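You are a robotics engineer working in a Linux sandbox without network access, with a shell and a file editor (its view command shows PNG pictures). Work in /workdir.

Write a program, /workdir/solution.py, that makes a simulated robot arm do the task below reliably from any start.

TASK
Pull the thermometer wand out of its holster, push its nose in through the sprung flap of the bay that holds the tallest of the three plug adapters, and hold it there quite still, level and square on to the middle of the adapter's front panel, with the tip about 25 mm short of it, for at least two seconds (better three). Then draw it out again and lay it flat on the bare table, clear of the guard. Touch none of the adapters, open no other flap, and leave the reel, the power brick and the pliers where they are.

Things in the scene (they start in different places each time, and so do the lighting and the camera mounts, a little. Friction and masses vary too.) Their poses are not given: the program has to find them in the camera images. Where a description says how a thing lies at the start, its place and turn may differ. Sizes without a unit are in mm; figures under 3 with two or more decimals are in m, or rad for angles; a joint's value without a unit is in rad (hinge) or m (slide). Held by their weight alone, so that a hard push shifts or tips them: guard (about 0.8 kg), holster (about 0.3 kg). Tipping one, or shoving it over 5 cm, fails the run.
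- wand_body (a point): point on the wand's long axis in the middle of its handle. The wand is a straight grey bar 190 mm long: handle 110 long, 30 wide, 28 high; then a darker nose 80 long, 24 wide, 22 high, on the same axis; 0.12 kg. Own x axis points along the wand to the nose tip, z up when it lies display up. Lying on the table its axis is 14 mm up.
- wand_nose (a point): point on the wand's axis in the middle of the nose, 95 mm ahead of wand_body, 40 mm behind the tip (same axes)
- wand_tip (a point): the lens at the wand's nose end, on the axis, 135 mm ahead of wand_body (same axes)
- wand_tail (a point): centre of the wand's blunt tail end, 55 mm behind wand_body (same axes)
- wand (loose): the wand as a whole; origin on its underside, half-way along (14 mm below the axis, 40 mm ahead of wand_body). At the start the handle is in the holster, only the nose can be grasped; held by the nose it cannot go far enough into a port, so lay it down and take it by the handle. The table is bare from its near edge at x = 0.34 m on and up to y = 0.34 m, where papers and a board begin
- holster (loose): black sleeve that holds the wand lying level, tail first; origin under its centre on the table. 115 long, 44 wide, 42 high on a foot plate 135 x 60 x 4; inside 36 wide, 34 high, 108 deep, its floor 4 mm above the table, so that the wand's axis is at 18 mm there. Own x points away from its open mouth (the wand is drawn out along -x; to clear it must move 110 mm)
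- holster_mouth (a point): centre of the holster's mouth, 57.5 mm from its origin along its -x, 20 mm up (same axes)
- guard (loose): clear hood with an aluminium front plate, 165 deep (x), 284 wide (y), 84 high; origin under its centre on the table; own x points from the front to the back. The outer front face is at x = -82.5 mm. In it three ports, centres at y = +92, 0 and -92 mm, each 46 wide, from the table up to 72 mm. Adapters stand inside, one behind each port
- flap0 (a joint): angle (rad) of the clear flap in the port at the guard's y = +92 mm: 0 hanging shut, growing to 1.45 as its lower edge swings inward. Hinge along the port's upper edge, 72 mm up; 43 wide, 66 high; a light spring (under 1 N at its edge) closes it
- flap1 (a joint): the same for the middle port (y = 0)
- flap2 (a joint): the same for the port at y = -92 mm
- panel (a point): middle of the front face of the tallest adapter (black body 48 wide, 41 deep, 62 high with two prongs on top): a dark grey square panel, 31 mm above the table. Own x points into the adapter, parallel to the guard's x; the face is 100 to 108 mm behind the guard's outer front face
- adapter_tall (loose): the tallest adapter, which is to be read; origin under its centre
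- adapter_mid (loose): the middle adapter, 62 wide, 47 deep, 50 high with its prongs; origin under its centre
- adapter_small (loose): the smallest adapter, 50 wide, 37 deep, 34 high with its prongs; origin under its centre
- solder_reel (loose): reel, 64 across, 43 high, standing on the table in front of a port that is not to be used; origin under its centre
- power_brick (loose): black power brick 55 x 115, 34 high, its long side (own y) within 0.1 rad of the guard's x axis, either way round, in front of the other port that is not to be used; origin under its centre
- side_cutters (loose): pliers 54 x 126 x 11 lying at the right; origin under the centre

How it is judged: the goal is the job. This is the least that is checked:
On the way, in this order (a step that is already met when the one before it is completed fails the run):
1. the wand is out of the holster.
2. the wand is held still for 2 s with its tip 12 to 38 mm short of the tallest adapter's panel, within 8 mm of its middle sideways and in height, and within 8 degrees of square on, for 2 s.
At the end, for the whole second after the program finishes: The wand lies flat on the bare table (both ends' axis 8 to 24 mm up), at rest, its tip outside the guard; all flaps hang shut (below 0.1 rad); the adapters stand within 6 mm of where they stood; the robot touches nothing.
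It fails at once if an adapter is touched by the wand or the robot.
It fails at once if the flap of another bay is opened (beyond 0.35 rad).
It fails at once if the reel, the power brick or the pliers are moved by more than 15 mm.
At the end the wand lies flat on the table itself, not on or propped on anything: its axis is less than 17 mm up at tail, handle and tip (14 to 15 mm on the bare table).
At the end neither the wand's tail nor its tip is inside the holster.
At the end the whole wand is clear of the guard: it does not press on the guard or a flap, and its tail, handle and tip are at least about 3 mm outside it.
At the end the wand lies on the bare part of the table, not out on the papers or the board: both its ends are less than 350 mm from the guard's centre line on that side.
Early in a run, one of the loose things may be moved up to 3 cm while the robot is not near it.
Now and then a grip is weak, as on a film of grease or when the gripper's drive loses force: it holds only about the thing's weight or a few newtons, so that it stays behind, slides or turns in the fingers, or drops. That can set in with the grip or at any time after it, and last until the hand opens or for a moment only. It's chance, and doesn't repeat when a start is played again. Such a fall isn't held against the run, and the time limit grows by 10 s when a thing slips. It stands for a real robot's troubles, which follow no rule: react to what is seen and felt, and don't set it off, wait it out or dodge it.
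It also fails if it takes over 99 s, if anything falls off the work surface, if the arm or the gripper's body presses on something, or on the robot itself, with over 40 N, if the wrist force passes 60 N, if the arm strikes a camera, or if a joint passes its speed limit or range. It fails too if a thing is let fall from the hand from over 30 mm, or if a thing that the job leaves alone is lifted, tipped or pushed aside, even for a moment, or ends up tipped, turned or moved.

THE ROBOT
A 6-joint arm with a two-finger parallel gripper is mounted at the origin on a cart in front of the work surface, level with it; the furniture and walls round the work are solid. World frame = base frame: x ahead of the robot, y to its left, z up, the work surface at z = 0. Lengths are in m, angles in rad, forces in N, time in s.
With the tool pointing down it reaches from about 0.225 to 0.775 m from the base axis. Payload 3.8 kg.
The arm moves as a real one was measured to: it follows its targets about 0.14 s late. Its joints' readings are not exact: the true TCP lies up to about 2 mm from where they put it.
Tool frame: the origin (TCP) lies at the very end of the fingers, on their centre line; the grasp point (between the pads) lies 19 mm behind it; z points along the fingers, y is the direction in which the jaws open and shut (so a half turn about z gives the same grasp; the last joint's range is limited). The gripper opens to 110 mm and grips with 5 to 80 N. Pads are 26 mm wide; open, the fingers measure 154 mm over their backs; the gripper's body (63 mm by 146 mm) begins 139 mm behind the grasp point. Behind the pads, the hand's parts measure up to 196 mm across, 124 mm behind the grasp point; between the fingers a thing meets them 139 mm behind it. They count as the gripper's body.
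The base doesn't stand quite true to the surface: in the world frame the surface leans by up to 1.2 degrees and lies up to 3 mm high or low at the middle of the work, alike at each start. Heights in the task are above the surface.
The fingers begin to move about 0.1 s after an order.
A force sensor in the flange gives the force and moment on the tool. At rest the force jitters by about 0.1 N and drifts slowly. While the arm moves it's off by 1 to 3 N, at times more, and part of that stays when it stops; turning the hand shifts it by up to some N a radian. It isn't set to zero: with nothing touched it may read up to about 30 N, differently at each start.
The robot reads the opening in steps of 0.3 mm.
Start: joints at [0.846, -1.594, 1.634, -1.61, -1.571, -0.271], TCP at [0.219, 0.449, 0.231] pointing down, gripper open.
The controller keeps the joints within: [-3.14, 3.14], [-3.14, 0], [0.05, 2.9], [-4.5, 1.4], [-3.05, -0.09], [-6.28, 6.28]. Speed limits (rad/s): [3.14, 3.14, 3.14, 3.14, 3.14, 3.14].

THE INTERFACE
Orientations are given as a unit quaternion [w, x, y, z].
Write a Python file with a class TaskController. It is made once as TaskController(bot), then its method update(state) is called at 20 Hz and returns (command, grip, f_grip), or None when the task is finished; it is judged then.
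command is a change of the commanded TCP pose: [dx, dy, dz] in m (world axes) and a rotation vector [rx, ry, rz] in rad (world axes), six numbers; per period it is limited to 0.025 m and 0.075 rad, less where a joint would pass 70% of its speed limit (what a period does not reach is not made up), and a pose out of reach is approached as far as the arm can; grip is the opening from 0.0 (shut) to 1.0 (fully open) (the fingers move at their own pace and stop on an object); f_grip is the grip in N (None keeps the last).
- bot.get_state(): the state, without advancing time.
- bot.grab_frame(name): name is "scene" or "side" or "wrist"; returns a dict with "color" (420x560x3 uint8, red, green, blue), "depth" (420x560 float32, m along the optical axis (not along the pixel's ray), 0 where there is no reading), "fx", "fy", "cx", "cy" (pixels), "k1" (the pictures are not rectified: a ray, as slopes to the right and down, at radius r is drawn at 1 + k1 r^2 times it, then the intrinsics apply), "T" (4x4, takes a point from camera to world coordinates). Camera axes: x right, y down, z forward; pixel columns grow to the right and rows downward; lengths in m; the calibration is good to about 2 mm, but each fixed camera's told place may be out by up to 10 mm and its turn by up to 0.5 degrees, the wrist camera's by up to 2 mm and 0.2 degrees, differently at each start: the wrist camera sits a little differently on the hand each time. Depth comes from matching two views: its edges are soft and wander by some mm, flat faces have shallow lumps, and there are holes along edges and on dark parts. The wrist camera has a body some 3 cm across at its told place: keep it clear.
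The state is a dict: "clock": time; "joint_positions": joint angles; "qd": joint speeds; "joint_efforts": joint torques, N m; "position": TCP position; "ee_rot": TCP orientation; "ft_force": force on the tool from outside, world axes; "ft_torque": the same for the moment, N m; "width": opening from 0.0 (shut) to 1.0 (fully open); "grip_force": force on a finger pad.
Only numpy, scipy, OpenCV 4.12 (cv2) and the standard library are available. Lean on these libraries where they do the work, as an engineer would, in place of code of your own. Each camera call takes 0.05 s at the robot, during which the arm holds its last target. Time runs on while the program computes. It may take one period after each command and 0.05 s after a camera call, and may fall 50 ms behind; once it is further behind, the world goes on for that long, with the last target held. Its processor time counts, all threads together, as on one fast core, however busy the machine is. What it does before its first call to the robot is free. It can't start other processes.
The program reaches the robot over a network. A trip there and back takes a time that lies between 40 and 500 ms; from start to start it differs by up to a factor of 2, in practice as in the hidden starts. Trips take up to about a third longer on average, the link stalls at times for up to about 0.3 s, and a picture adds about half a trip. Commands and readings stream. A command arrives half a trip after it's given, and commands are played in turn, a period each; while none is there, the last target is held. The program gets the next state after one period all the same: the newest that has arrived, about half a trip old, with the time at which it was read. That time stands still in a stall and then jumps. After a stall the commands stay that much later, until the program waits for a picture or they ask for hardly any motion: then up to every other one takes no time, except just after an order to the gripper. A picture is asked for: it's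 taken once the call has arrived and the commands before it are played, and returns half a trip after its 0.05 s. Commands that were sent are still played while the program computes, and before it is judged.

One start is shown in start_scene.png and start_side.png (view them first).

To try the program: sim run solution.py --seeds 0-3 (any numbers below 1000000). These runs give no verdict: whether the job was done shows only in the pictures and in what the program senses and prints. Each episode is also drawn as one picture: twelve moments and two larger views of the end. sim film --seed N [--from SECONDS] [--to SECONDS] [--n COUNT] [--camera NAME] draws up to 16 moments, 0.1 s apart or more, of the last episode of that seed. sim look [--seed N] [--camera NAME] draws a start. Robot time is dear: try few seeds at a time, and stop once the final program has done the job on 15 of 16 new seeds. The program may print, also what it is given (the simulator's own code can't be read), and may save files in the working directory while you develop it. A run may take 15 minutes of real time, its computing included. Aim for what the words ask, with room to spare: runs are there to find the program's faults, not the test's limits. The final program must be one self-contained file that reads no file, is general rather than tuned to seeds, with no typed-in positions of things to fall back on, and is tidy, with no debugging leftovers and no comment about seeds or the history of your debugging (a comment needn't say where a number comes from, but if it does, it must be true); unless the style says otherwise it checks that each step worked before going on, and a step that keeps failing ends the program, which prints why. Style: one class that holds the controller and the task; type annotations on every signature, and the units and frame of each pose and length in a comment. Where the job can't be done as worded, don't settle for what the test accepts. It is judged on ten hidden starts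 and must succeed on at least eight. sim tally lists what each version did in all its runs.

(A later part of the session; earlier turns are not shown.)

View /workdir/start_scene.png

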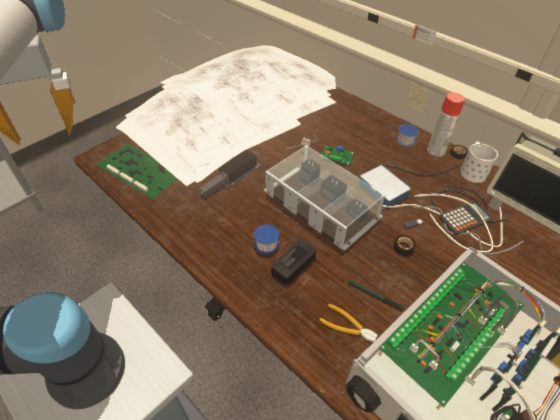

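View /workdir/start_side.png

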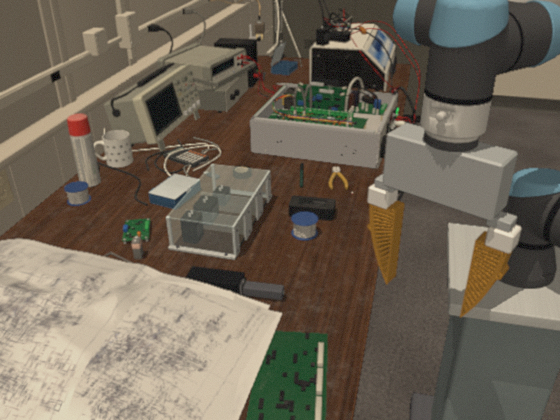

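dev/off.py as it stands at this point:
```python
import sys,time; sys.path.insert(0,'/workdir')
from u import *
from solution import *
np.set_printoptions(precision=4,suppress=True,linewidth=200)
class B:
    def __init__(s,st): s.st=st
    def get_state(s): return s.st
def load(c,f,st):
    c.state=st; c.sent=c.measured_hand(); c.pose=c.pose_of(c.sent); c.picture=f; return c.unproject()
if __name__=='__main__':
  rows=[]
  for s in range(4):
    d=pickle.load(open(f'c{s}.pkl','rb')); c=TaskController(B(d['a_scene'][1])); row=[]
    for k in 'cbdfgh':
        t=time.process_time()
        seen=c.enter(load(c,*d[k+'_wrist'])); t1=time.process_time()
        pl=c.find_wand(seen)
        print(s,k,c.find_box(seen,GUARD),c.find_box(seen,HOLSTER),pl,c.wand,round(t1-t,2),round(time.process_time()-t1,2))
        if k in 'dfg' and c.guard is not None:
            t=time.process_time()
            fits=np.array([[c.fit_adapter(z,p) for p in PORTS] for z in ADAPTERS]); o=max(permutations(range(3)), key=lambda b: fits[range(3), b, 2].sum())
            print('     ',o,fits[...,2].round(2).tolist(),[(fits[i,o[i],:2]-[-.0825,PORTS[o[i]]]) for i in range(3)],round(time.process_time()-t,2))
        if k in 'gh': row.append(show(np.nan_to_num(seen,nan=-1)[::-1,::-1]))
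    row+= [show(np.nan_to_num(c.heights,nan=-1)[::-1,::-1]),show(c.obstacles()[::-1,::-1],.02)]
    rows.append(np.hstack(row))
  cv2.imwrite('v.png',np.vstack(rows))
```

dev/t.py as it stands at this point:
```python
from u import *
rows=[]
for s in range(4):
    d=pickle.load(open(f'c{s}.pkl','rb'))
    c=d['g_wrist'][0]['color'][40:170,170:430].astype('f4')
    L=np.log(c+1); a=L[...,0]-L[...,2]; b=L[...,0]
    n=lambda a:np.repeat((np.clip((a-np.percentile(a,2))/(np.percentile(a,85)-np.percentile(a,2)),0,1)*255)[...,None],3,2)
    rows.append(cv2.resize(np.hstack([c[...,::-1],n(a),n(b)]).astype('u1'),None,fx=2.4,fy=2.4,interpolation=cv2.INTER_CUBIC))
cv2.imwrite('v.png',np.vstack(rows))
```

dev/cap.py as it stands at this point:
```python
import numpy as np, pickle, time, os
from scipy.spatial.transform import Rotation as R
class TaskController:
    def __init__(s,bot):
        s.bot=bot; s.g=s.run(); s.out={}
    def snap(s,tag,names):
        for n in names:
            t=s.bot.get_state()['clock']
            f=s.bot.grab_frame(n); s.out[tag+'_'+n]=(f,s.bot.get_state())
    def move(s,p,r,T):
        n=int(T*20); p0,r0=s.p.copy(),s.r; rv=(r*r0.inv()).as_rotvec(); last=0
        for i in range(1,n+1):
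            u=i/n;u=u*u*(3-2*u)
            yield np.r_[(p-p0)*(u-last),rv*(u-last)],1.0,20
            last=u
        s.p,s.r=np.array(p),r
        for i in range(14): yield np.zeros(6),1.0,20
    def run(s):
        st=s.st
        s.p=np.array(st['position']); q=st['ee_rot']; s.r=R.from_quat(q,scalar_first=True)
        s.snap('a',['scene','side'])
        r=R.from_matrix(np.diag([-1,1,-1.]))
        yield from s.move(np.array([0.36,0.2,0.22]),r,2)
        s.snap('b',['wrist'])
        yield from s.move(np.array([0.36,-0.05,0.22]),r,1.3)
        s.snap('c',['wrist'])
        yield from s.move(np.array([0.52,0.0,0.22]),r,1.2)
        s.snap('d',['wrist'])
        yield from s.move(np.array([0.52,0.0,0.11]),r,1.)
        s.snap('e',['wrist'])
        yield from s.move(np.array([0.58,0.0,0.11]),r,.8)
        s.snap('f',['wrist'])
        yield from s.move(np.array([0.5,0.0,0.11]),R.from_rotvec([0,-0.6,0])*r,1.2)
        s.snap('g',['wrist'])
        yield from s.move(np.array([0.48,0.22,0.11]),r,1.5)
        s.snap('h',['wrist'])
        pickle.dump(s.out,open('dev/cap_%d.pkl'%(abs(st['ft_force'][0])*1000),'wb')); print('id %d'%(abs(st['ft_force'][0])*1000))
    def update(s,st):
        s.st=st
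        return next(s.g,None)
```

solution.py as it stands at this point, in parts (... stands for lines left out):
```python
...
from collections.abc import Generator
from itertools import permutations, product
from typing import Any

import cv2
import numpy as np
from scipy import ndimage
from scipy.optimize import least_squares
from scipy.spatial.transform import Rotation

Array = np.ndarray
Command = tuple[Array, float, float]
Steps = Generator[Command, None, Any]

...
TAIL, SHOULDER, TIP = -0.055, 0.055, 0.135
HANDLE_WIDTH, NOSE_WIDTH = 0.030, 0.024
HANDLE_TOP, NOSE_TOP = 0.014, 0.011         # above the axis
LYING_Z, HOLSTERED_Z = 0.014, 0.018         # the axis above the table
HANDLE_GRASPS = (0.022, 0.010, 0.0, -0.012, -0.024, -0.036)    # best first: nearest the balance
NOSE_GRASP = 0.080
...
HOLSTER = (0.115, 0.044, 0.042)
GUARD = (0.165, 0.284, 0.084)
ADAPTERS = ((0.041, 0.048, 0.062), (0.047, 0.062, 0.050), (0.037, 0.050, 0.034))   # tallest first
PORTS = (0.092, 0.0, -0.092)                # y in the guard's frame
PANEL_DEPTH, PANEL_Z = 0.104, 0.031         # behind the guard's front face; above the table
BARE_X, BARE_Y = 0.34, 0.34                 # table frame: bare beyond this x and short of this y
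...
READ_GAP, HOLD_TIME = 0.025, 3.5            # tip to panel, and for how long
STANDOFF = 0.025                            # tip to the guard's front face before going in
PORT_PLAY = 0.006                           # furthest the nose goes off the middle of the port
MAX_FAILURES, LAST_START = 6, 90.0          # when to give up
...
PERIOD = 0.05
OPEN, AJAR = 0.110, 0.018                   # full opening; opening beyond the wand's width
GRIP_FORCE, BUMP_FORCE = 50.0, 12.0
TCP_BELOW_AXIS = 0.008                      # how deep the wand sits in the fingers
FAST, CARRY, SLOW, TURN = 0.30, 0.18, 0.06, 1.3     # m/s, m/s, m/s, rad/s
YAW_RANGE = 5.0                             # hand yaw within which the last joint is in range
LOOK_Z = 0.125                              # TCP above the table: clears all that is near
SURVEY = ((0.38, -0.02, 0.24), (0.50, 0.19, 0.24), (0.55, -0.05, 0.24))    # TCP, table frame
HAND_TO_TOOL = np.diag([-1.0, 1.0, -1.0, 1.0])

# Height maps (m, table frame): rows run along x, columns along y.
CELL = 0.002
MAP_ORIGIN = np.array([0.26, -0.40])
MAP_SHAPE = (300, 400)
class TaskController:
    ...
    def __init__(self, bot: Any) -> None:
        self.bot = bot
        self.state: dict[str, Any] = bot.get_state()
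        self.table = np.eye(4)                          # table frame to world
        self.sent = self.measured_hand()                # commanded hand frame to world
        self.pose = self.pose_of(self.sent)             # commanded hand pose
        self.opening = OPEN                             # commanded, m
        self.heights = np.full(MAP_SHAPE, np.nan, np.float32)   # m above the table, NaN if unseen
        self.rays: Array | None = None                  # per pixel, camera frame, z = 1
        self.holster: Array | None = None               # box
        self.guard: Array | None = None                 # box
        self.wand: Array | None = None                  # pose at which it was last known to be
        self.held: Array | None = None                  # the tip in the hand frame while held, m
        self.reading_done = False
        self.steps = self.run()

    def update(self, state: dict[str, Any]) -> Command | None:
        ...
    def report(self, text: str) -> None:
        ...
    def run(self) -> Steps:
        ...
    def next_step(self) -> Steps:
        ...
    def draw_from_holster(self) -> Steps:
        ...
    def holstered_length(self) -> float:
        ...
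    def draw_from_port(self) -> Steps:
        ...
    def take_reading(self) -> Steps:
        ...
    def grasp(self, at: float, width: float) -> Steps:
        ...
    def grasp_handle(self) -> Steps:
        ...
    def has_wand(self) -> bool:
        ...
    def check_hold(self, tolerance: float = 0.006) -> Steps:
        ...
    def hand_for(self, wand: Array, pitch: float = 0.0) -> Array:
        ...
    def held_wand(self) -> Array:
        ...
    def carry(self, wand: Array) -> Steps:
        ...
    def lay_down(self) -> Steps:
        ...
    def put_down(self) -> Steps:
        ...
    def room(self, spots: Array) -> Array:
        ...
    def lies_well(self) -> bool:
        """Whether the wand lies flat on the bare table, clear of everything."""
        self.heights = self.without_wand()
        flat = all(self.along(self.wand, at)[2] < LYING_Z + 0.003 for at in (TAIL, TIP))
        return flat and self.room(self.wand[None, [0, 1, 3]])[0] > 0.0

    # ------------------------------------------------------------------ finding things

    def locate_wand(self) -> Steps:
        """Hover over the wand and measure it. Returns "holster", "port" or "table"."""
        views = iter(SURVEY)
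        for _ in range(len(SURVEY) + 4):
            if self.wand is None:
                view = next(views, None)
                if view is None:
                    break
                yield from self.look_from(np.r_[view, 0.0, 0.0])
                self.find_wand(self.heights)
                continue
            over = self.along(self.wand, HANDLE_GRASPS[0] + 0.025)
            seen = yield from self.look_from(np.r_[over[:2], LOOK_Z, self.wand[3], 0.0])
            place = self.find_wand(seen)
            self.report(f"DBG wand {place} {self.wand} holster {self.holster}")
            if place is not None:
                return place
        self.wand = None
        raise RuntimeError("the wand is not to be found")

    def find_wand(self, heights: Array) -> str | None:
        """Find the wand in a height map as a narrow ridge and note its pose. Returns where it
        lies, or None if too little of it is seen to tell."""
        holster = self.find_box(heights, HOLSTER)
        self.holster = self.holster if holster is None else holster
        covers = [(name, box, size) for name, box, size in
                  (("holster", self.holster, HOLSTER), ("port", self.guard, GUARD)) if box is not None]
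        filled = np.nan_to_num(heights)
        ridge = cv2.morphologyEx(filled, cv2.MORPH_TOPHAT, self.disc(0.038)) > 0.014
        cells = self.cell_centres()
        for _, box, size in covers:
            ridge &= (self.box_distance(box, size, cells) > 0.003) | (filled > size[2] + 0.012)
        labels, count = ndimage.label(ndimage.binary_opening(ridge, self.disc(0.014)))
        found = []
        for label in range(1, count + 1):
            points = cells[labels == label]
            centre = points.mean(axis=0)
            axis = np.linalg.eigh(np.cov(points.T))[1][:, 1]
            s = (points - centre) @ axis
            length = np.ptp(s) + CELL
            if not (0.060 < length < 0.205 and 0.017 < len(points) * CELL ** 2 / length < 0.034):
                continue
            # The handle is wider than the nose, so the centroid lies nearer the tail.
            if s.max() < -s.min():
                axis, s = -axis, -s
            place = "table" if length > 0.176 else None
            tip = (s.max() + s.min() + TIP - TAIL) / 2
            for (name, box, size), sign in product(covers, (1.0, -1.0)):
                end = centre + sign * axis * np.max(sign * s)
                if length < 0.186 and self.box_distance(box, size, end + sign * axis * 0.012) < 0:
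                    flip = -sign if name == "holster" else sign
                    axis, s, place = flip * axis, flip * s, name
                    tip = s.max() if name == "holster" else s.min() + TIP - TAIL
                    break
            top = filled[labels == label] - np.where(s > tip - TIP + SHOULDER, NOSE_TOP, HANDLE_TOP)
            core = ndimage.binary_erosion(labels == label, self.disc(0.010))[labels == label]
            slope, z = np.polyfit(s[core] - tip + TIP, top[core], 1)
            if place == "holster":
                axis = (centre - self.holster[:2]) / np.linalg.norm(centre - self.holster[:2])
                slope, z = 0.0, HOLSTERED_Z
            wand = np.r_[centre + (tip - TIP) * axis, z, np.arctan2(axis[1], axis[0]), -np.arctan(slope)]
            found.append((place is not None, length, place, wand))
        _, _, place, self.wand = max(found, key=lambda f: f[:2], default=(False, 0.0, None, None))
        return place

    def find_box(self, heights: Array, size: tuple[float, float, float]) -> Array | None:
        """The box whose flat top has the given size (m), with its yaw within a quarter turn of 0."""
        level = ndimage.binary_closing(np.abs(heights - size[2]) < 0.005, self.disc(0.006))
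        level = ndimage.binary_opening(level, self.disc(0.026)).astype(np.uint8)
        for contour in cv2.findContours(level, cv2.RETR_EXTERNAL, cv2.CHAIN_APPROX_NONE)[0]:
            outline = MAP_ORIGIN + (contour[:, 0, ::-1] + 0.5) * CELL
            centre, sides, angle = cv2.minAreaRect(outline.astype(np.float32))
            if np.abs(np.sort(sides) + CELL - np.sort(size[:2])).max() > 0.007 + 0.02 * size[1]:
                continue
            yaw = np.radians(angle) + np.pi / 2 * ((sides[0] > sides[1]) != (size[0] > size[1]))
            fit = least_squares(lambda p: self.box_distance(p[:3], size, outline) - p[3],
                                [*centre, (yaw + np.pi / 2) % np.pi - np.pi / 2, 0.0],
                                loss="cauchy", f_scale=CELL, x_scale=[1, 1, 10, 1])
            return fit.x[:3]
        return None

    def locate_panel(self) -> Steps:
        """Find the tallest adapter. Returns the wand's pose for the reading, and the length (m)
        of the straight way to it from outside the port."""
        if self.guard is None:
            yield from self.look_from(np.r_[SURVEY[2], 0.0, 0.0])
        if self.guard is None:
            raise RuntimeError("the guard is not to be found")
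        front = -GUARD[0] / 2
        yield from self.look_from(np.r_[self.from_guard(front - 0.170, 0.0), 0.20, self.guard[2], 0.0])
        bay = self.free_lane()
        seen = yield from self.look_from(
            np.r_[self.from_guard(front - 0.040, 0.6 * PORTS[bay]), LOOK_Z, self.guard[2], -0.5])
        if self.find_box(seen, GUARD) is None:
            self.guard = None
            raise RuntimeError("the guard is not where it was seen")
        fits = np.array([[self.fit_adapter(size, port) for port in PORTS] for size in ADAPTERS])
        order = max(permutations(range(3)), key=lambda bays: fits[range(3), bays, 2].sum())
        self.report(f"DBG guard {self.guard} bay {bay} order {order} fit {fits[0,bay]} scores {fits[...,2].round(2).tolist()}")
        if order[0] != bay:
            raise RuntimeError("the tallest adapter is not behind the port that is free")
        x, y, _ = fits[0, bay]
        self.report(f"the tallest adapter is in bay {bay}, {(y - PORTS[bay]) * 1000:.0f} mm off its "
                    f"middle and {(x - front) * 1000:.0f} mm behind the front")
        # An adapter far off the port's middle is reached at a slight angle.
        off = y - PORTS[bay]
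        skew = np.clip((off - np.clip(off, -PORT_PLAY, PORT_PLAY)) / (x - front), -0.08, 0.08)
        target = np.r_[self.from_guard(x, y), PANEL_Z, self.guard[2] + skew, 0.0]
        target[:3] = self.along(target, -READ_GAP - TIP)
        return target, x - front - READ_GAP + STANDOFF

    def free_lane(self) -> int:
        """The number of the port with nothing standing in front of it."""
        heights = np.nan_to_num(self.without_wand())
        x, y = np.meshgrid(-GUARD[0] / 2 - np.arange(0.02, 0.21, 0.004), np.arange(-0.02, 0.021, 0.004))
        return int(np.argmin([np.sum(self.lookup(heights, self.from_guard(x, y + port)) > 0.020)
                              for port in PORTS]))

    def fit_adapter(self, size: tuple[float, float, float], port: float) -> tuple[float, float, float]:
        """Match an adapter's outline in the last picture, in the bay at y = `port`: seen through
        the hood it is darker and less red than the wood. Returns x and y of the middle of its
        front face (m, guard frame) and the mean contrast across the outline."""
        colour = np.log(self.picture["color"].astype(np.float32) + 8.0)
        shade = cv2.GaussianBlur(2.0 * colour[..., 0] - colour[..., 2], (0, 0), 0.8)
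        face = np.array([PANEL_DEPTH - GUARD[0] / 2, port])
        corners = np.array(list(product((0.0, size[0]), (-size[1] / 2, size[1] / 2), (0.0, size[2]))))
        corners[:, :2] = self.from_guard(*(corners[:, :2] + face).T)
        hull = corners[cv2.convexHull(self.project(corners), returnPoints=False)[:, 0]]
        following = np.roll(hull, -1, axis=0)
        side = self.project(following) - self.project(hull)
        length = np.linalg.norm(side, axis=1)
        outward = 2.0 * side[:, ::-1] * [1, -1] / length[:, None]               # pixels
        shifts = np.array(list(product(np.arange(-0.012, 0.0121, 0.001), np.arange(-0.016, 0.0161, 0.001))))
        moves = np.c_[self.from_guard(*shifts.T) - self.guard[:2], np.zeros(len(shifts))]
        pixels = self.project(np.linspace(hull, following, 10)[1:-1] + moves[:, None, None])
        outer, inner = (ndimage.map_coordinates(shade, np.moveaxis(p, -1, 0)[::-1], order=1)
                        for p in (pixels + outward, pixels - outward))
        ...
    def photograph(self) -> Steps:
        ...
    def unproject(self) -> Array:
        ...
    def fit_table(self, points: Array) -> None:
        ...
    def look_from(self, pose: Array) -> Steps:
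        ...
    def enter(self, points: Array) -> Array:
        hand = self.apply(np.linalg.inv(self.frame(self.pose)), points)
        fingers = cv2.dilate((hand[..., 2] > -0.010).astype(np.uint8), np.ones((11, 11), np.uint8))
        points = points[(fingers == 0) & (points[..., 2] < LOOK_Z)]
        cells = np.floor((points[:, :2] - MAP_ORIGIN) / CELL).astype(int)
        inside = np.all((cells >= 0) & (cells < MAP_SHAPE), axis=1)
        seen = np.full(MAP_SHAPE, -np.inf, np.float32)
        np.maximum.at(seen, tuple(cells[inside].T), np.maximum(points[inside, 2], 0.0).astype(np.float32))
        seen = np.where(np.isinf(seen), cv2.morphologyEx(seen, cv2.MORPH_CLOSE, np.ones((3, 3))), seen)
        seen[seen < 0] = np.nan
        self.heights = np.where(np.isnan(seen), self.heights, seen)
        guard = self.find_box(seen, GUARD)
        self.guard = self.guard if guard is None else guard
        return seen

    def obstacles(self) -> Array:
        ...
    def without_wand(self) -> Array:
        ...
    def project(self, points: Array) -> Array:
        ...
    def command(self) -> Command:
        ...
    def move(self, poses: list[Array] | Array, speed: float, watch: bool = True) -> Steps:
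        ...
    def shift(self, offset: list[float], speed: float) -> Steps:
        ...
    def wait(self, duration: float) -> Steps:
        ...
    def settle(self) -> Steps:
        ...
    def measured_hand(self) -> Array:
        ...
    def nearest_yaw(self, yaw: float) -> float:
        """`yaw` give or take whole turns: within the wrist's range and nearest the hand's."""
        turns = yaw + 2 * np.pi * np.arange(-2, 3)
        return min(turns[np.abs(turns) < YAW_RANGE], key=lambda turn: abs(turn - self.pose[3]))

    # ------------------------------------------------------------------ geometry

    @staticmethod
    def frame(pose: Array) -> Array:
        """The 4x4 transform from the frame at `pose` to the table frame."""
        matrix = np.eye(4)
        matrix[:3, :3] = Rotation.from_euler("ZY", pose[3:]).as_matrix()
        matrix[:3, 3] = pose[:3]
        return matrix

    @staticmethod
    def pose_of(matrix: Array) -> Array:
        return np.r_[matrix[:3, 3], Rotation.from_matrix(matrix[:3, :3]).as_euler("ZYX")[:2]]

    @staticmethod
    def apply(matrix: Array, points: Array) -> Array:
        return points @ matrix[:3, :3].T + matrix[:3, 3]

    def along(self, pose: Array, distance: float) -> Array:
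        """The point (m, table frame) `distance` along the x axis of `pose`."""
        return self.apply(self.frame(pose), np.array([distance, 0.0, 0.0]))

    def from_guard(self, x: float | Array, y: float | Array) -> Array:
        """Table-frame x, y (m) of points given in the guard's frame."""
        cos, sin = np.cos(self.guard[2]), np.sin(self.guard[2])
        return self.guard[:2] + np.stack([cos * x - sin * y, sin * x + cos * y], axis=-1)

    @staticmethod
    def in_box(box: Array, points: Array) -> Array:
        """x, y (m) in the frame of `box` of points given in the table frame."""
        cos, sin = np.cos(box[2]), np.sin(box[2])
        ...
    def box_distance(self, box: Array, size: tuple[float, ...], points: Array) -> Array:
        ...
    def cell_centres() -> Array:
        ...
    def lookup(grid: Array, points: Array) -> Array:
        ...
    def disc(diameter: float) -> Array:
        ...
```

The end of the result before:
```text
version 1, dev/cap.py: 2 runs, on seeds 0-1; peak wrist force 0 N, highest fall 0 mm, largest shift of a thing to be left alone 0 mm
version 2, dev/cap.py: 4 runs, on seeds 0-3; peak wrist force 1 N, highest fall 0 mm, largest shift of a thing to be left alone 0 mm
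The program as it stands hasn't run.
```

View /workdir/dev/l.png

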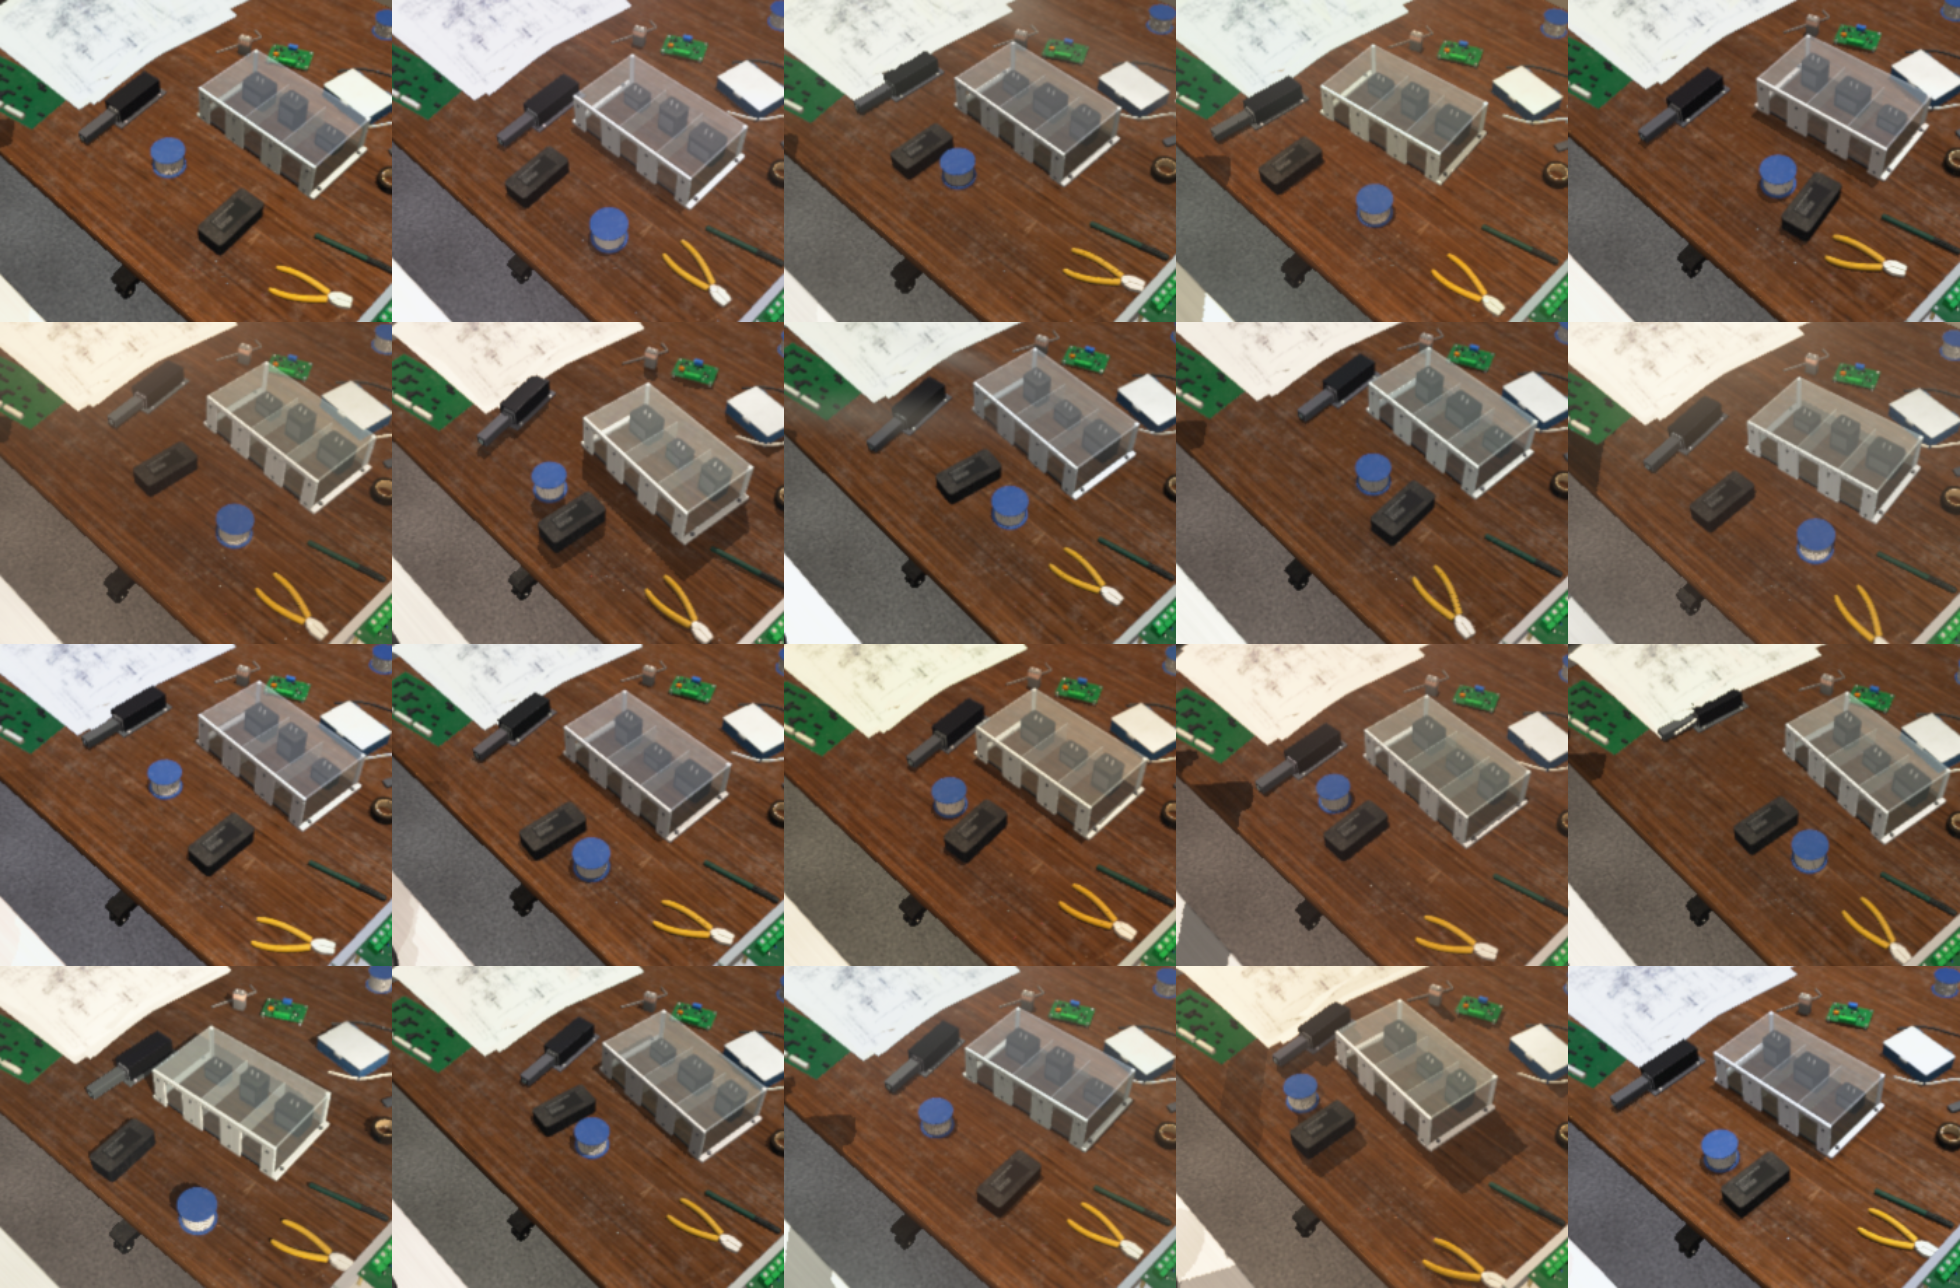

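```bash
cd /workdir; python3 - <<'E'
s=open('dev/cap.py').read()
a=s.index("        s.snap('a'"); b=s.index("        pickle.dump")
s=s[:a]+'''        r=R.from_matrix(np.diag([-1,1,-1.]))
        yield from s.move(np.array([0.38,-0.02,0.24]),r,2.2)
        s.snap('c',['wrist'])
        yield from s.move(np.array([0.50,0.19,0.24]),r,1.2)
        s.snap('d',['wrist'])
        yield from s.move(np.array([0.54,0.24,0.125]),R.from_rotvec([0,0,3.1])*r,3.4)
        s.snap('h',['wrist'])
'''+s[b:]
open('dev/cap.py','w').write(s)
E
for s in 7 19 23; do sim run dev/cap.py --seeds $s >/dev/null; mv dev/cap_*.pkl dev/c$s.pkl; done
cd dev; cat > t.py <<'E'
from off import *
rows=[]
for s in (7,19,23):
    d=pickle.load(open(f'c{s}.pkl','rb')); c=TaskController(B(d['c_wrist'][1])); row=[]
    for k in 'dh':
        seen=c.enter(load(c,*d[k+'_wrist']))
        row+=[d[k+'_wrist'][0]['color'][...,::-1],cv2.resize(show(np.nan_to_num(seen,nan=-1)[::-1,::-1],.06)[80:220,30:130],None,fx=3,fy=3,interpolation=0)]
    rows.append(np.hstack(row))
cv2.imwrite('v.png',np.vstack(rows))
E
python3 t.py
```

View /workdir/dev/v.png

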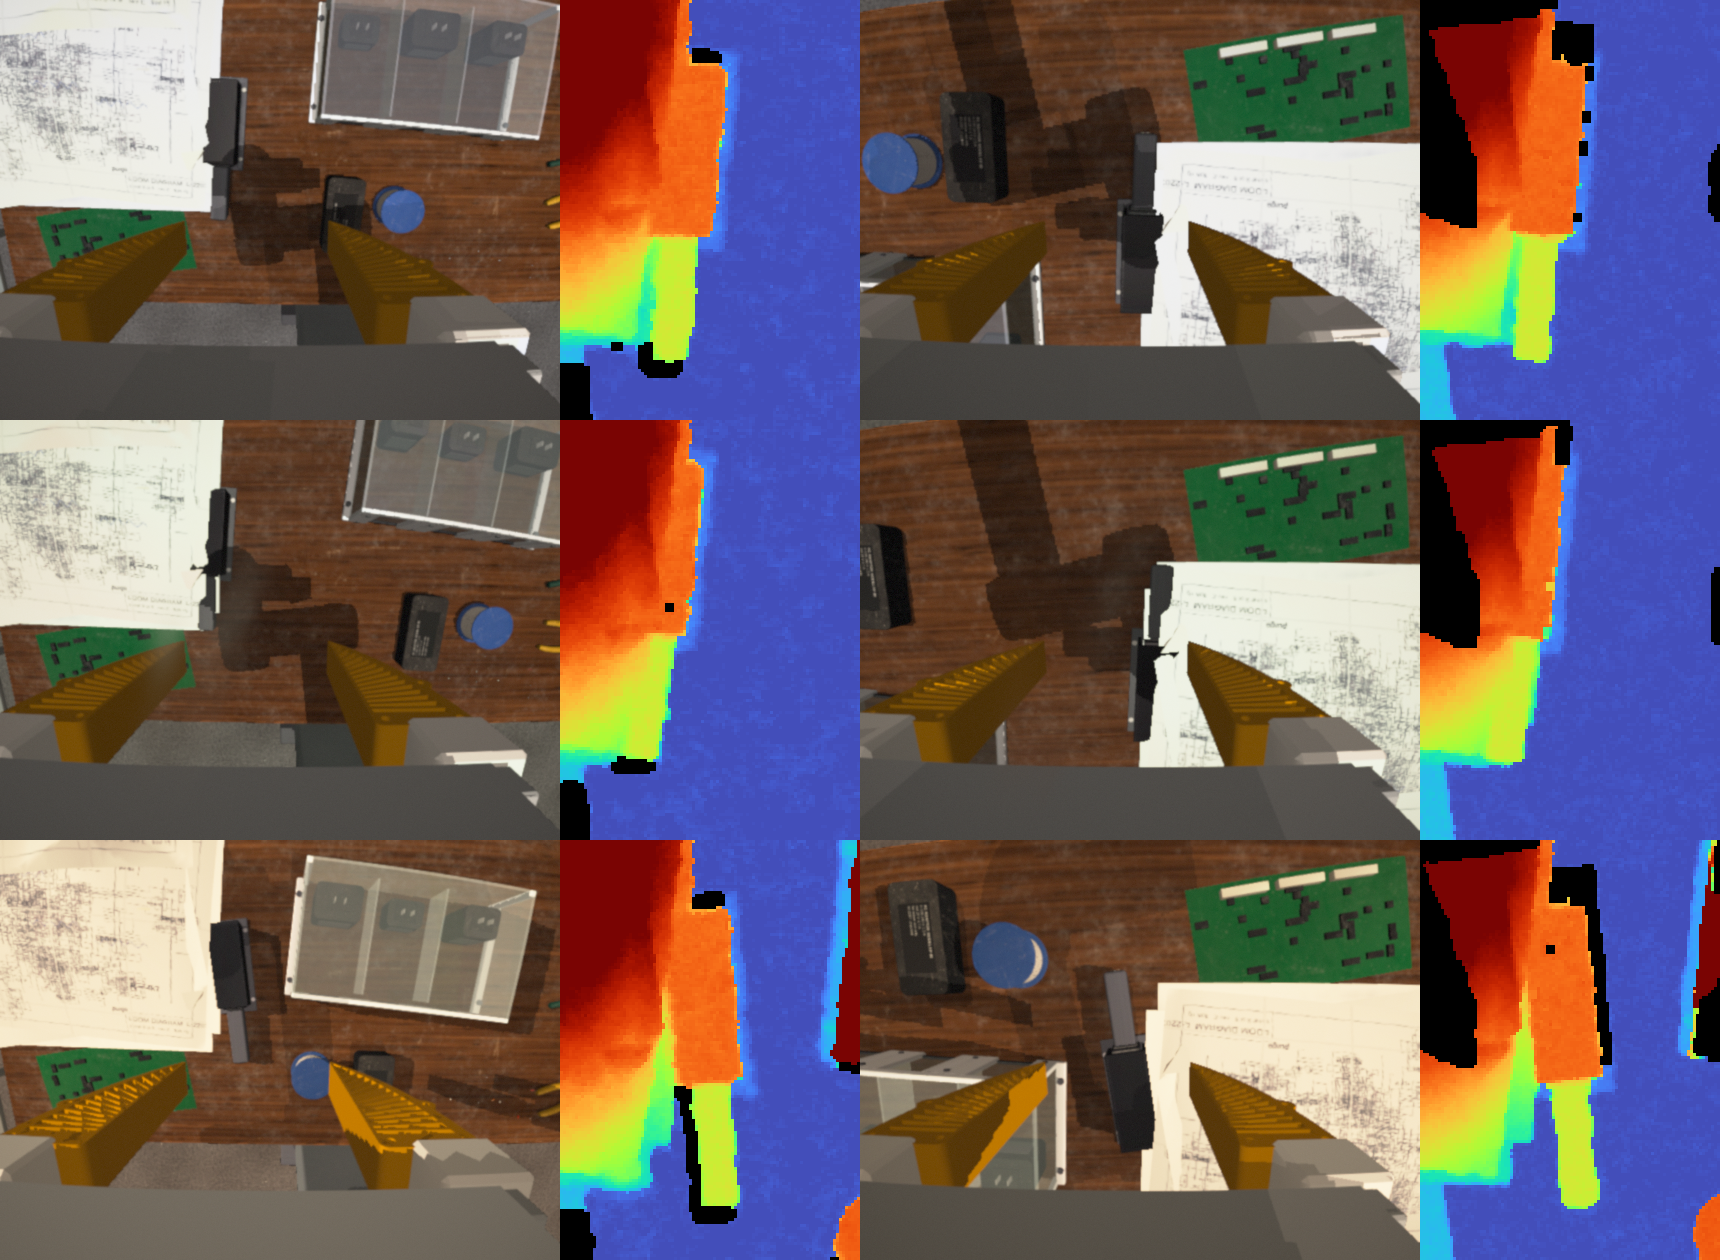

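```bash
cd /workdir; python3 - <<'E'
s=open('solution.py').read()
a=s.index("    def locate_wand"); b=s.index("    def locate_panel")
s=s[:a]+'''    def locate_wand(self) -> Steps:
        """Hover over the wand and measure it. Returns "holster", "port" or "table"."""
        views = list(SURVEY)
        for _ in range(3):
            while self.wand is None and views:
                yield from self.look_from(np.r_[views.pop(0), 0.0, 0.0])
                if self.find_wand(self.heights) is None and views:
                    self.wand = None
            if self.wand is None:
                break
            over = self.along(self.wand, 0.035)
            seen = yield from self.look_from(np.r_[over[:2], LOOK_Z, self.wand[3], 0.0])
            place = self.find_wand(seen)
            self.report(f"DBG wand {place} {self.wand} holster {self.holster}")
            if place is not None:
                return place
        self.wand = None
        raise RuntimeError("the wand is not to be found")

    def find_wand(self, heights: Array) -> str | None:
        """Note the wand's pose in a height map and return where it lies. Returns None if it is
        seen only in part (the pose is then a guess) or not at all (the pose is then None)."""
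        self.wand = self.find_holstered(heights)
        if self.wand is not None:
            return "holster"
        place, self.wand = self.find_ridge(heights)
        return place

    def find_holstered(self, heights: Array) -> Array | None:
        """The wand's pose if it sticks out of the holster. Both are matched as one shape, since
        the papers may hide half of either."""
        parts = []      # (evidence for the part's top, against its rim; x of its middle; size)
        for top, middle, size in ((HOLSTER[2], 0.0, HOLSTER[:2]),
                                  (HOLSTERED_Z + NOSE_TOP, -(HOLSTER[0] + 0.070) / 2, (0.070, NOSE_WIDTH))):
            level = ((np.abs(heights - top) < 0.0045) & ~self.paper).astype(np.float32)
            parts.append((level - (heights < top - 0.0045), level, middle, size))

        def shape(box: Array, points: Array, middle: float, size: tuple[float, ...]) -> tuple[Array, Array]:
            """Soft masks of a part's top and of the rim round it."""
            centre = box + middle * np.array([np.cos(box[2]), np.sin(box[2]), 0.0])
            distance = self.box_distance(centre, size, points)
            inside = np.clip(0.5 - distance / (2 * CELL), 0.0, 1.0)
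            return inside, np.clip(2.5 - distance / (2 * CELL), 0.0, 1.0) - inside

        def match(box: Array, cells: Array) -> float:
            total = 0.0
            for evidence, level, middle, size in parts:
                inside, rim = shape(box, cells, middle, size)
                total += inside @ self.lookup(evidence, cells) - rim @ self.lookup(level, cells)
            return total

        # Coarse search round each patch at the holster's height, then a fine fit.
        cells = self.cell_centres()
        labels, _ = ndimage.label(ndimage.binary_opening(parts[0][1], self.disc(0.010)))
        best, holster = 0.25 * HOLSTER[0] * HOLSTER[1] / CELL ** 2, None
        for label in np.flatnonzero(np.bincount(labels.ravel())[1:] > best) + 1:
            patch = cells[labels == label]
            centre, axis = self.principal_axis(patch)
            near = cells[np.linalg.norm(cells - centre, axis=-1) < 0.150]
            near = near[np.abs((near - centre) @ [-axis[1], axis[0]]) < 0.060]
            start = max((np.r_[centre + side * np.array([-way[1], way[0]]), np.arctan2(way[1], way[0])]
                         for way in (axis, -axis) for side in (-0.012, 0.0, 0.012)),
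                        key=lambda box: match(box, near))
            fit = minimize(lambda box: -match(box, near), start, method="Nelder-Mead", options={
                "initial_simplex": start + np.diag([0.006, 0.006, 0.08, 0.0])[:, :3], "xatol": 0.0005, "fatol": 1.0})
            if -fit.fun > best:
                best, holster = -fit.fun, fit.x
        if holster is None:
            return None
        self.holster = holster
        # Follow the wand out from the mouth to its tip.
        out = np.arange(0.006, 0.200, CELL / 2)
        strip = self.from_box(holster, *np.meshgrid(-HOLSTER[0] / 2 - out, np.arange(-0.010, 0.011, CELL)))
        tops = np.where(self.lookup(self.paper, strip), np.nan, self.lookup(heights, strip))
        there = (tops > 0.020) & (tops < 0.037)
        gone = ndimage.median_filter(np.sum(there, axis=0) <= np.sum(tops < 0.015, axis=0), 9)
        length = out[np.argmax(gone)]
        if not 0.050 < length < TIP - TAIL + 0.004:
            return None
        z = np.median(tops[there & (out > length - 0.050) & (out < length)]) - NOSE_TOP
        return np.r_[self.from_box(holster, -HOLSTER[0] / 2 - length + TIP, 0.0), z, holster[2] + np.pi, 0.0]

    def find_ridge(self, heights: Array) -> tuple[str | None, Array | None]:
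        """The place and pose of the wand where it shows as a narrow ridge in a height map."""
        filled = np.where(self.paper, 0.0, np.nan_to_num(heights))
        ridge = cv2.morphologyEx(filled, cv2.MORPH_TOPHAT, self.disc(0.038)) > 0.014
        cells = self.cell_centres()
        for box, size in ((self.holster, HOLSTER), (self.guard, GUARD)):
            if box is not None:
                ridge &= (self.box_distance(box, size, cells) > 0.003) | (filled > size[2] + 0.012)
        labels, count = ndimage.label(ndimage.binary_opening(ridge, self.disc(0.014)))
        found = [(False, 0.0, None, None)]
        for patch in (labels == label for label in range(1, count + 1)):
            centre, axis = self.principal_axis(cells[patch])
            s = (cells[patch] - centre) @ axis
            length = np.ptp(s) + CELL
            if not (0.070 < length < 0.205 and 0.019 < len(s) * CELL ** 2 / length < 0.034):
                continue
            # The handle is wider than the nose, so the centroid lies nearer the tail.
            if s.max() < -s.min():
                axis, s = -axis, -s
            place, body = "table" if length > 0.176 else None, (s.max() + s.min() - TIP - TAIL) / 2
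            for way in (1.0, -1.0) if self.guard is not None else ():
                beyond = centre + way * axis * (np.max(way * s) + 0.007)
                if self.box_distance(self.guard, GUARD, beyond) < 0 and way * axis[0] > 0.9:
                    axis, s = way * axis, way * s
                    place, body = "port", s.min() - TAIL
                    break
            core = ndimage.binary_erosion(patch, self.disc(0.010))[patch]
            axis_z = filled[patch] - np.where(s - body > SHOULDER, NOSE_TOP, HANDLE_TOP)
            slope, z = np.polyfit(s[core] - body, axis_z[core], 1)
            wand = np.r_[centre + body * axis, z, np.arctan2(axis[1], axis[0]), -np.arctan(slope)]
            found.append((place is not None, length, place, wand))
        return max(found, key=lambda candidate: candidate[:2])[2:]

    def find_guard(self, heights: Array) -> Array | None:
        """The guard's box, if all of its top shows in a height map."""
        level = ndimage.binary_closing(np.abs(heights - GUARD[2]) < 0.005, self.disc(0.006))
        level = ndimage.binary_opening(level, self.disc(0.020)).astype(np.uint8)
        for contour in cv2.findContours(level, cv2.RETR_EXTERNAL, cv2.CHAIN_APPROX_NONE)[0]:
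            outline = MAP_ORIGIN + (contour[:, 0, ::-1] + 0.5) * CELL
            centre, sides, angle = cv2.minAreaRect(outline.astype(np.float32))
            if np.abs(np.sort(sides) - GUARD[:2] - 0.004).max() > 0.012:
                continue
            yaw = np.radians(angle) + np.pi / 2 * (sides[0] > sides[1])
            fit = least_squares(lambda p: self.box_distance(p[:3], GUARD, outline) - p[3],
                                [*centre, (yaw + np.pi / 2) % np.pi - np.pi / 2, 0.0],
                                loss="cauchy", f_scale=CELL, x_scale=[1, 1, 10, 1])
            return fit.x[:3]
        return None

'''+s[b:]
s=s.replace("self.find_box(seen, GUARD)","self.find_guard(seen)").replace("import least_squares","import least_squares, minimize")
s=s.replace("SURVEY = ((0.38, -0.02, 0.24), (0.50, 0.19, 0.24), (0.55, -0.05, 0.24))    # TCP, table frame",
"# Viewpoints that cover the work area (TCP, table frame): far left, far right, near right, near left.\nSURVEY = ((0.52, 0.21, 0.24), (0.55, -0.05, 0.26), (0.38, -0.05, 0.24), (0.38, 0.21, 0.24))")
s=s.replace("SURVEY[2]","SURVEY[1]")
s=s.replace("        self.rays: Array","        self.paper = np.zeros(MAP_SHAPE, bool)          # cells where white paper is seen\n        self.picture: dict[str, Any] = {}               # the last wrist picture\n        self.rays: Array")
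s=s.replace("self.from_guard(","self.from_box(self.guard, ")
s=s.replace('''    def from_guard(self, x: float | Array, y: float | Array) -> Array:
        """Table-frame x, y (m) of points given in the guard's frame."""
        cos, sin = np.cos(self.guard[2]), np.sin(self.guard[2])
        return self.guard[:2] +''','''    @staticmethod
    def principal_axis(points: Array) -> tuple[Array, Array]:
        """The centroid (m) of points in a plane and the unit vector along which they spread most."""
        return points.mean(axis=0), np.linalg.eigh(np.cov(points.T))[1][:, 1]

    @staticmethod
    def from_box(box: Array, x: float | Array, y: float | Array) -> Array:
        """x, y (m) in the table frame of points given in the frame of `box`."""
        cos, sin = np.cos(box[2]), np.sin(box[2])
        return box[:2] +''')
s=s.replace('''        points = points[(fingers == 0) & (points[..., 2] < LOOK_Z)]
        cells = np.floor((points[:, :2] - MAP_ORIGIN) / CELL).astype(int)
        inside = np.all((cells >= 0) & (cells < MAP_SHAPE), axis=1)
        seen = np.full(MAP_SHAPE, -np.inf, np.float32)
        np.maximum.at(seen, tuple(cells[inside].T), np.maximum(points[inside, 2], 0.0).astype(np.float32))
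''','''        white = (cv2.cvtColor(self.picture["color"], cv2.COLOR_RGB2GRAY) > 150).astype(np.uint8)
        white = cv2.morphologyEx(white, cv2.MORPH_CLOSE, np.ones((5, 5), np.uint8))
        white = cv2.morphologyEx(white, cv2.MORPH_OPEN, np.ones((45, 45), np.uint8))
        cells = (points[..., :2] - MAP_ORIGIN) / CELL
        use = (fingers == 0) & (points[..., 2] < LOOK_Z) & np.all((cells >= 0) & (cells < MAP_SHAPE), axis=2)
        cells = tuple(cells[use].astype(int).T)
        self.paper[cells] = white[use]
        seen = np.full(MAP_SHAPE, -np.inf, np.float32)
        np.maximum.at(seen, cells, np.maximum(points[use, 2], 0.0).astype(np.float32))
''')
open('solution.py','w').write(s)
E
cd dev; cat > t.py <<'E'
from off import *
rows=[]
for s in (0,1,2,3,7,19,23):
    d=pickle.load(open(f'c{s}.pkl','rb')); c=TaskController(B(d['c_wrist'][1])); row=[]
    for k in 'dh':
        c.holster=None
        seen=c.enter(load(c,*d[k+'_wrist'])); t=time.process_time(); pl=c.find_wand(seen)
        print(s,k,pl,c.wand,c.holster,c.guard,round(time.process_time()-t,2))
        im=show(np.nan_to_num(seen,nan=-1),.06); im[c.paper]=im[c.paper]//2+120
        im=cv2.resize(im,None,fx=3,fy=3,interpolation=0)
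        px=lambda p:np.round(((p-MAP_ORIGIN)/CELL*3)[:,::-1]-.5).astype('i4')
        if c.holster is not None: cv2.polylines(im,[px(c.from_box(c.holster,np.array([1,1,-1,-1])*.0575,np.array([1,-1,-1,1])*.022))],True,(0,0,0))
        if c.wand is not None: cv2.polylines(im,[px(c.from_box(c.wand[[0,1,3]],np.array([.135,.135,.055,.055]),np.array([1,-1,-1,1])*.012))],True,(0,0,0))
        row.append(im[::-1,::-1][180:680,100:370])
    rows.append(np.vstack(row))
cv2.imwrite('v.png',np.hstack(rows))
E
python3 t.py
```

View /workdir/dev/v.png

```text
0 d holster [0.6099 0.2351 0.0178 3.0407 0.    ] [ 0.6164  0.2344 -0.1008] [ 0.6349 -0.0289 -0.1332] 0.46
0 h holster [0.6076 0.2362 0.018  3.0446 0.    ] [ 0.616   0.2353 -0.097 ] [ 0.6349 -0.0289 -0.1332] 0.23
1 d holster [0.646  0.1613 0.0177 3.2879 0.    ] [0.6524 0.1622 0.1463] [ 0.6767 -0.07    0.1092] 0.5
1 h holster [0.6432 0.1617 0.0179 3.2837 0.    ] [0.6497 0.1626 0.1421] [ 0.6767 -0.07    0.1092] 0.32
2 d table [0.7231 0.26   0.0364 3.0594 0.0468] [0.5726 0.1815 0.1083] [ 0.6779 -0.0594 -0.1181] 0.18
2 h holster [0.5617 0.1811 0.018  3.2483 0.    ] [0.5701 0.182  0.1067] [ 0.6779 -0.0594 -0.1181] 0.18
3 d holster [0.5868 0.2547 0.0179 3.2346 0.    ] [0.5794 0.254  0.093 ] [ 0.6336 -0.047   0.0165] 0.42
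3 h holster [0.5679 0.2541 0.018  3.2448 0.    ] [0.5773 0.2551 0.1032] [ 0.6336 -0.047   0.0165] 0.5
7 d holster [0.5916 0.2559 0.0179 3.0558 0.    ] [ 0.6     0.2551 -0.0858] [ 0.6721 -0.0253 -0.0739] 0.5
7 h None [ 0.5372  0.2607  0.0139  3.0732 -0.0521] [0.6019 0.2556 3.0903] [ 0.6721 -0.0253 -0.0739] 0.39
19 d holster [0.6066 0.2717 0.0178 3.0371 0.    ] [ 0.6151  0.2708 -0.1044] None 0.38
19 h holster [0.6057 0.2714 0.018  3.0509 0.    ] [ 0.6122  0.2708 -0.0907] None 0.19
23 d holster [0.5894 0.2445 0.0178 3.2284 0.    ] [0.5949 0.245  0.0868] [ 0.6208  0.0078 -0.1066] 0.35
23 h holster [0.588  0.2445 0.018  3.2247 0.    ] [0.5975 0.2453 0.0831] [ 0.6208  0.0078 -0.1066] 0.34
```

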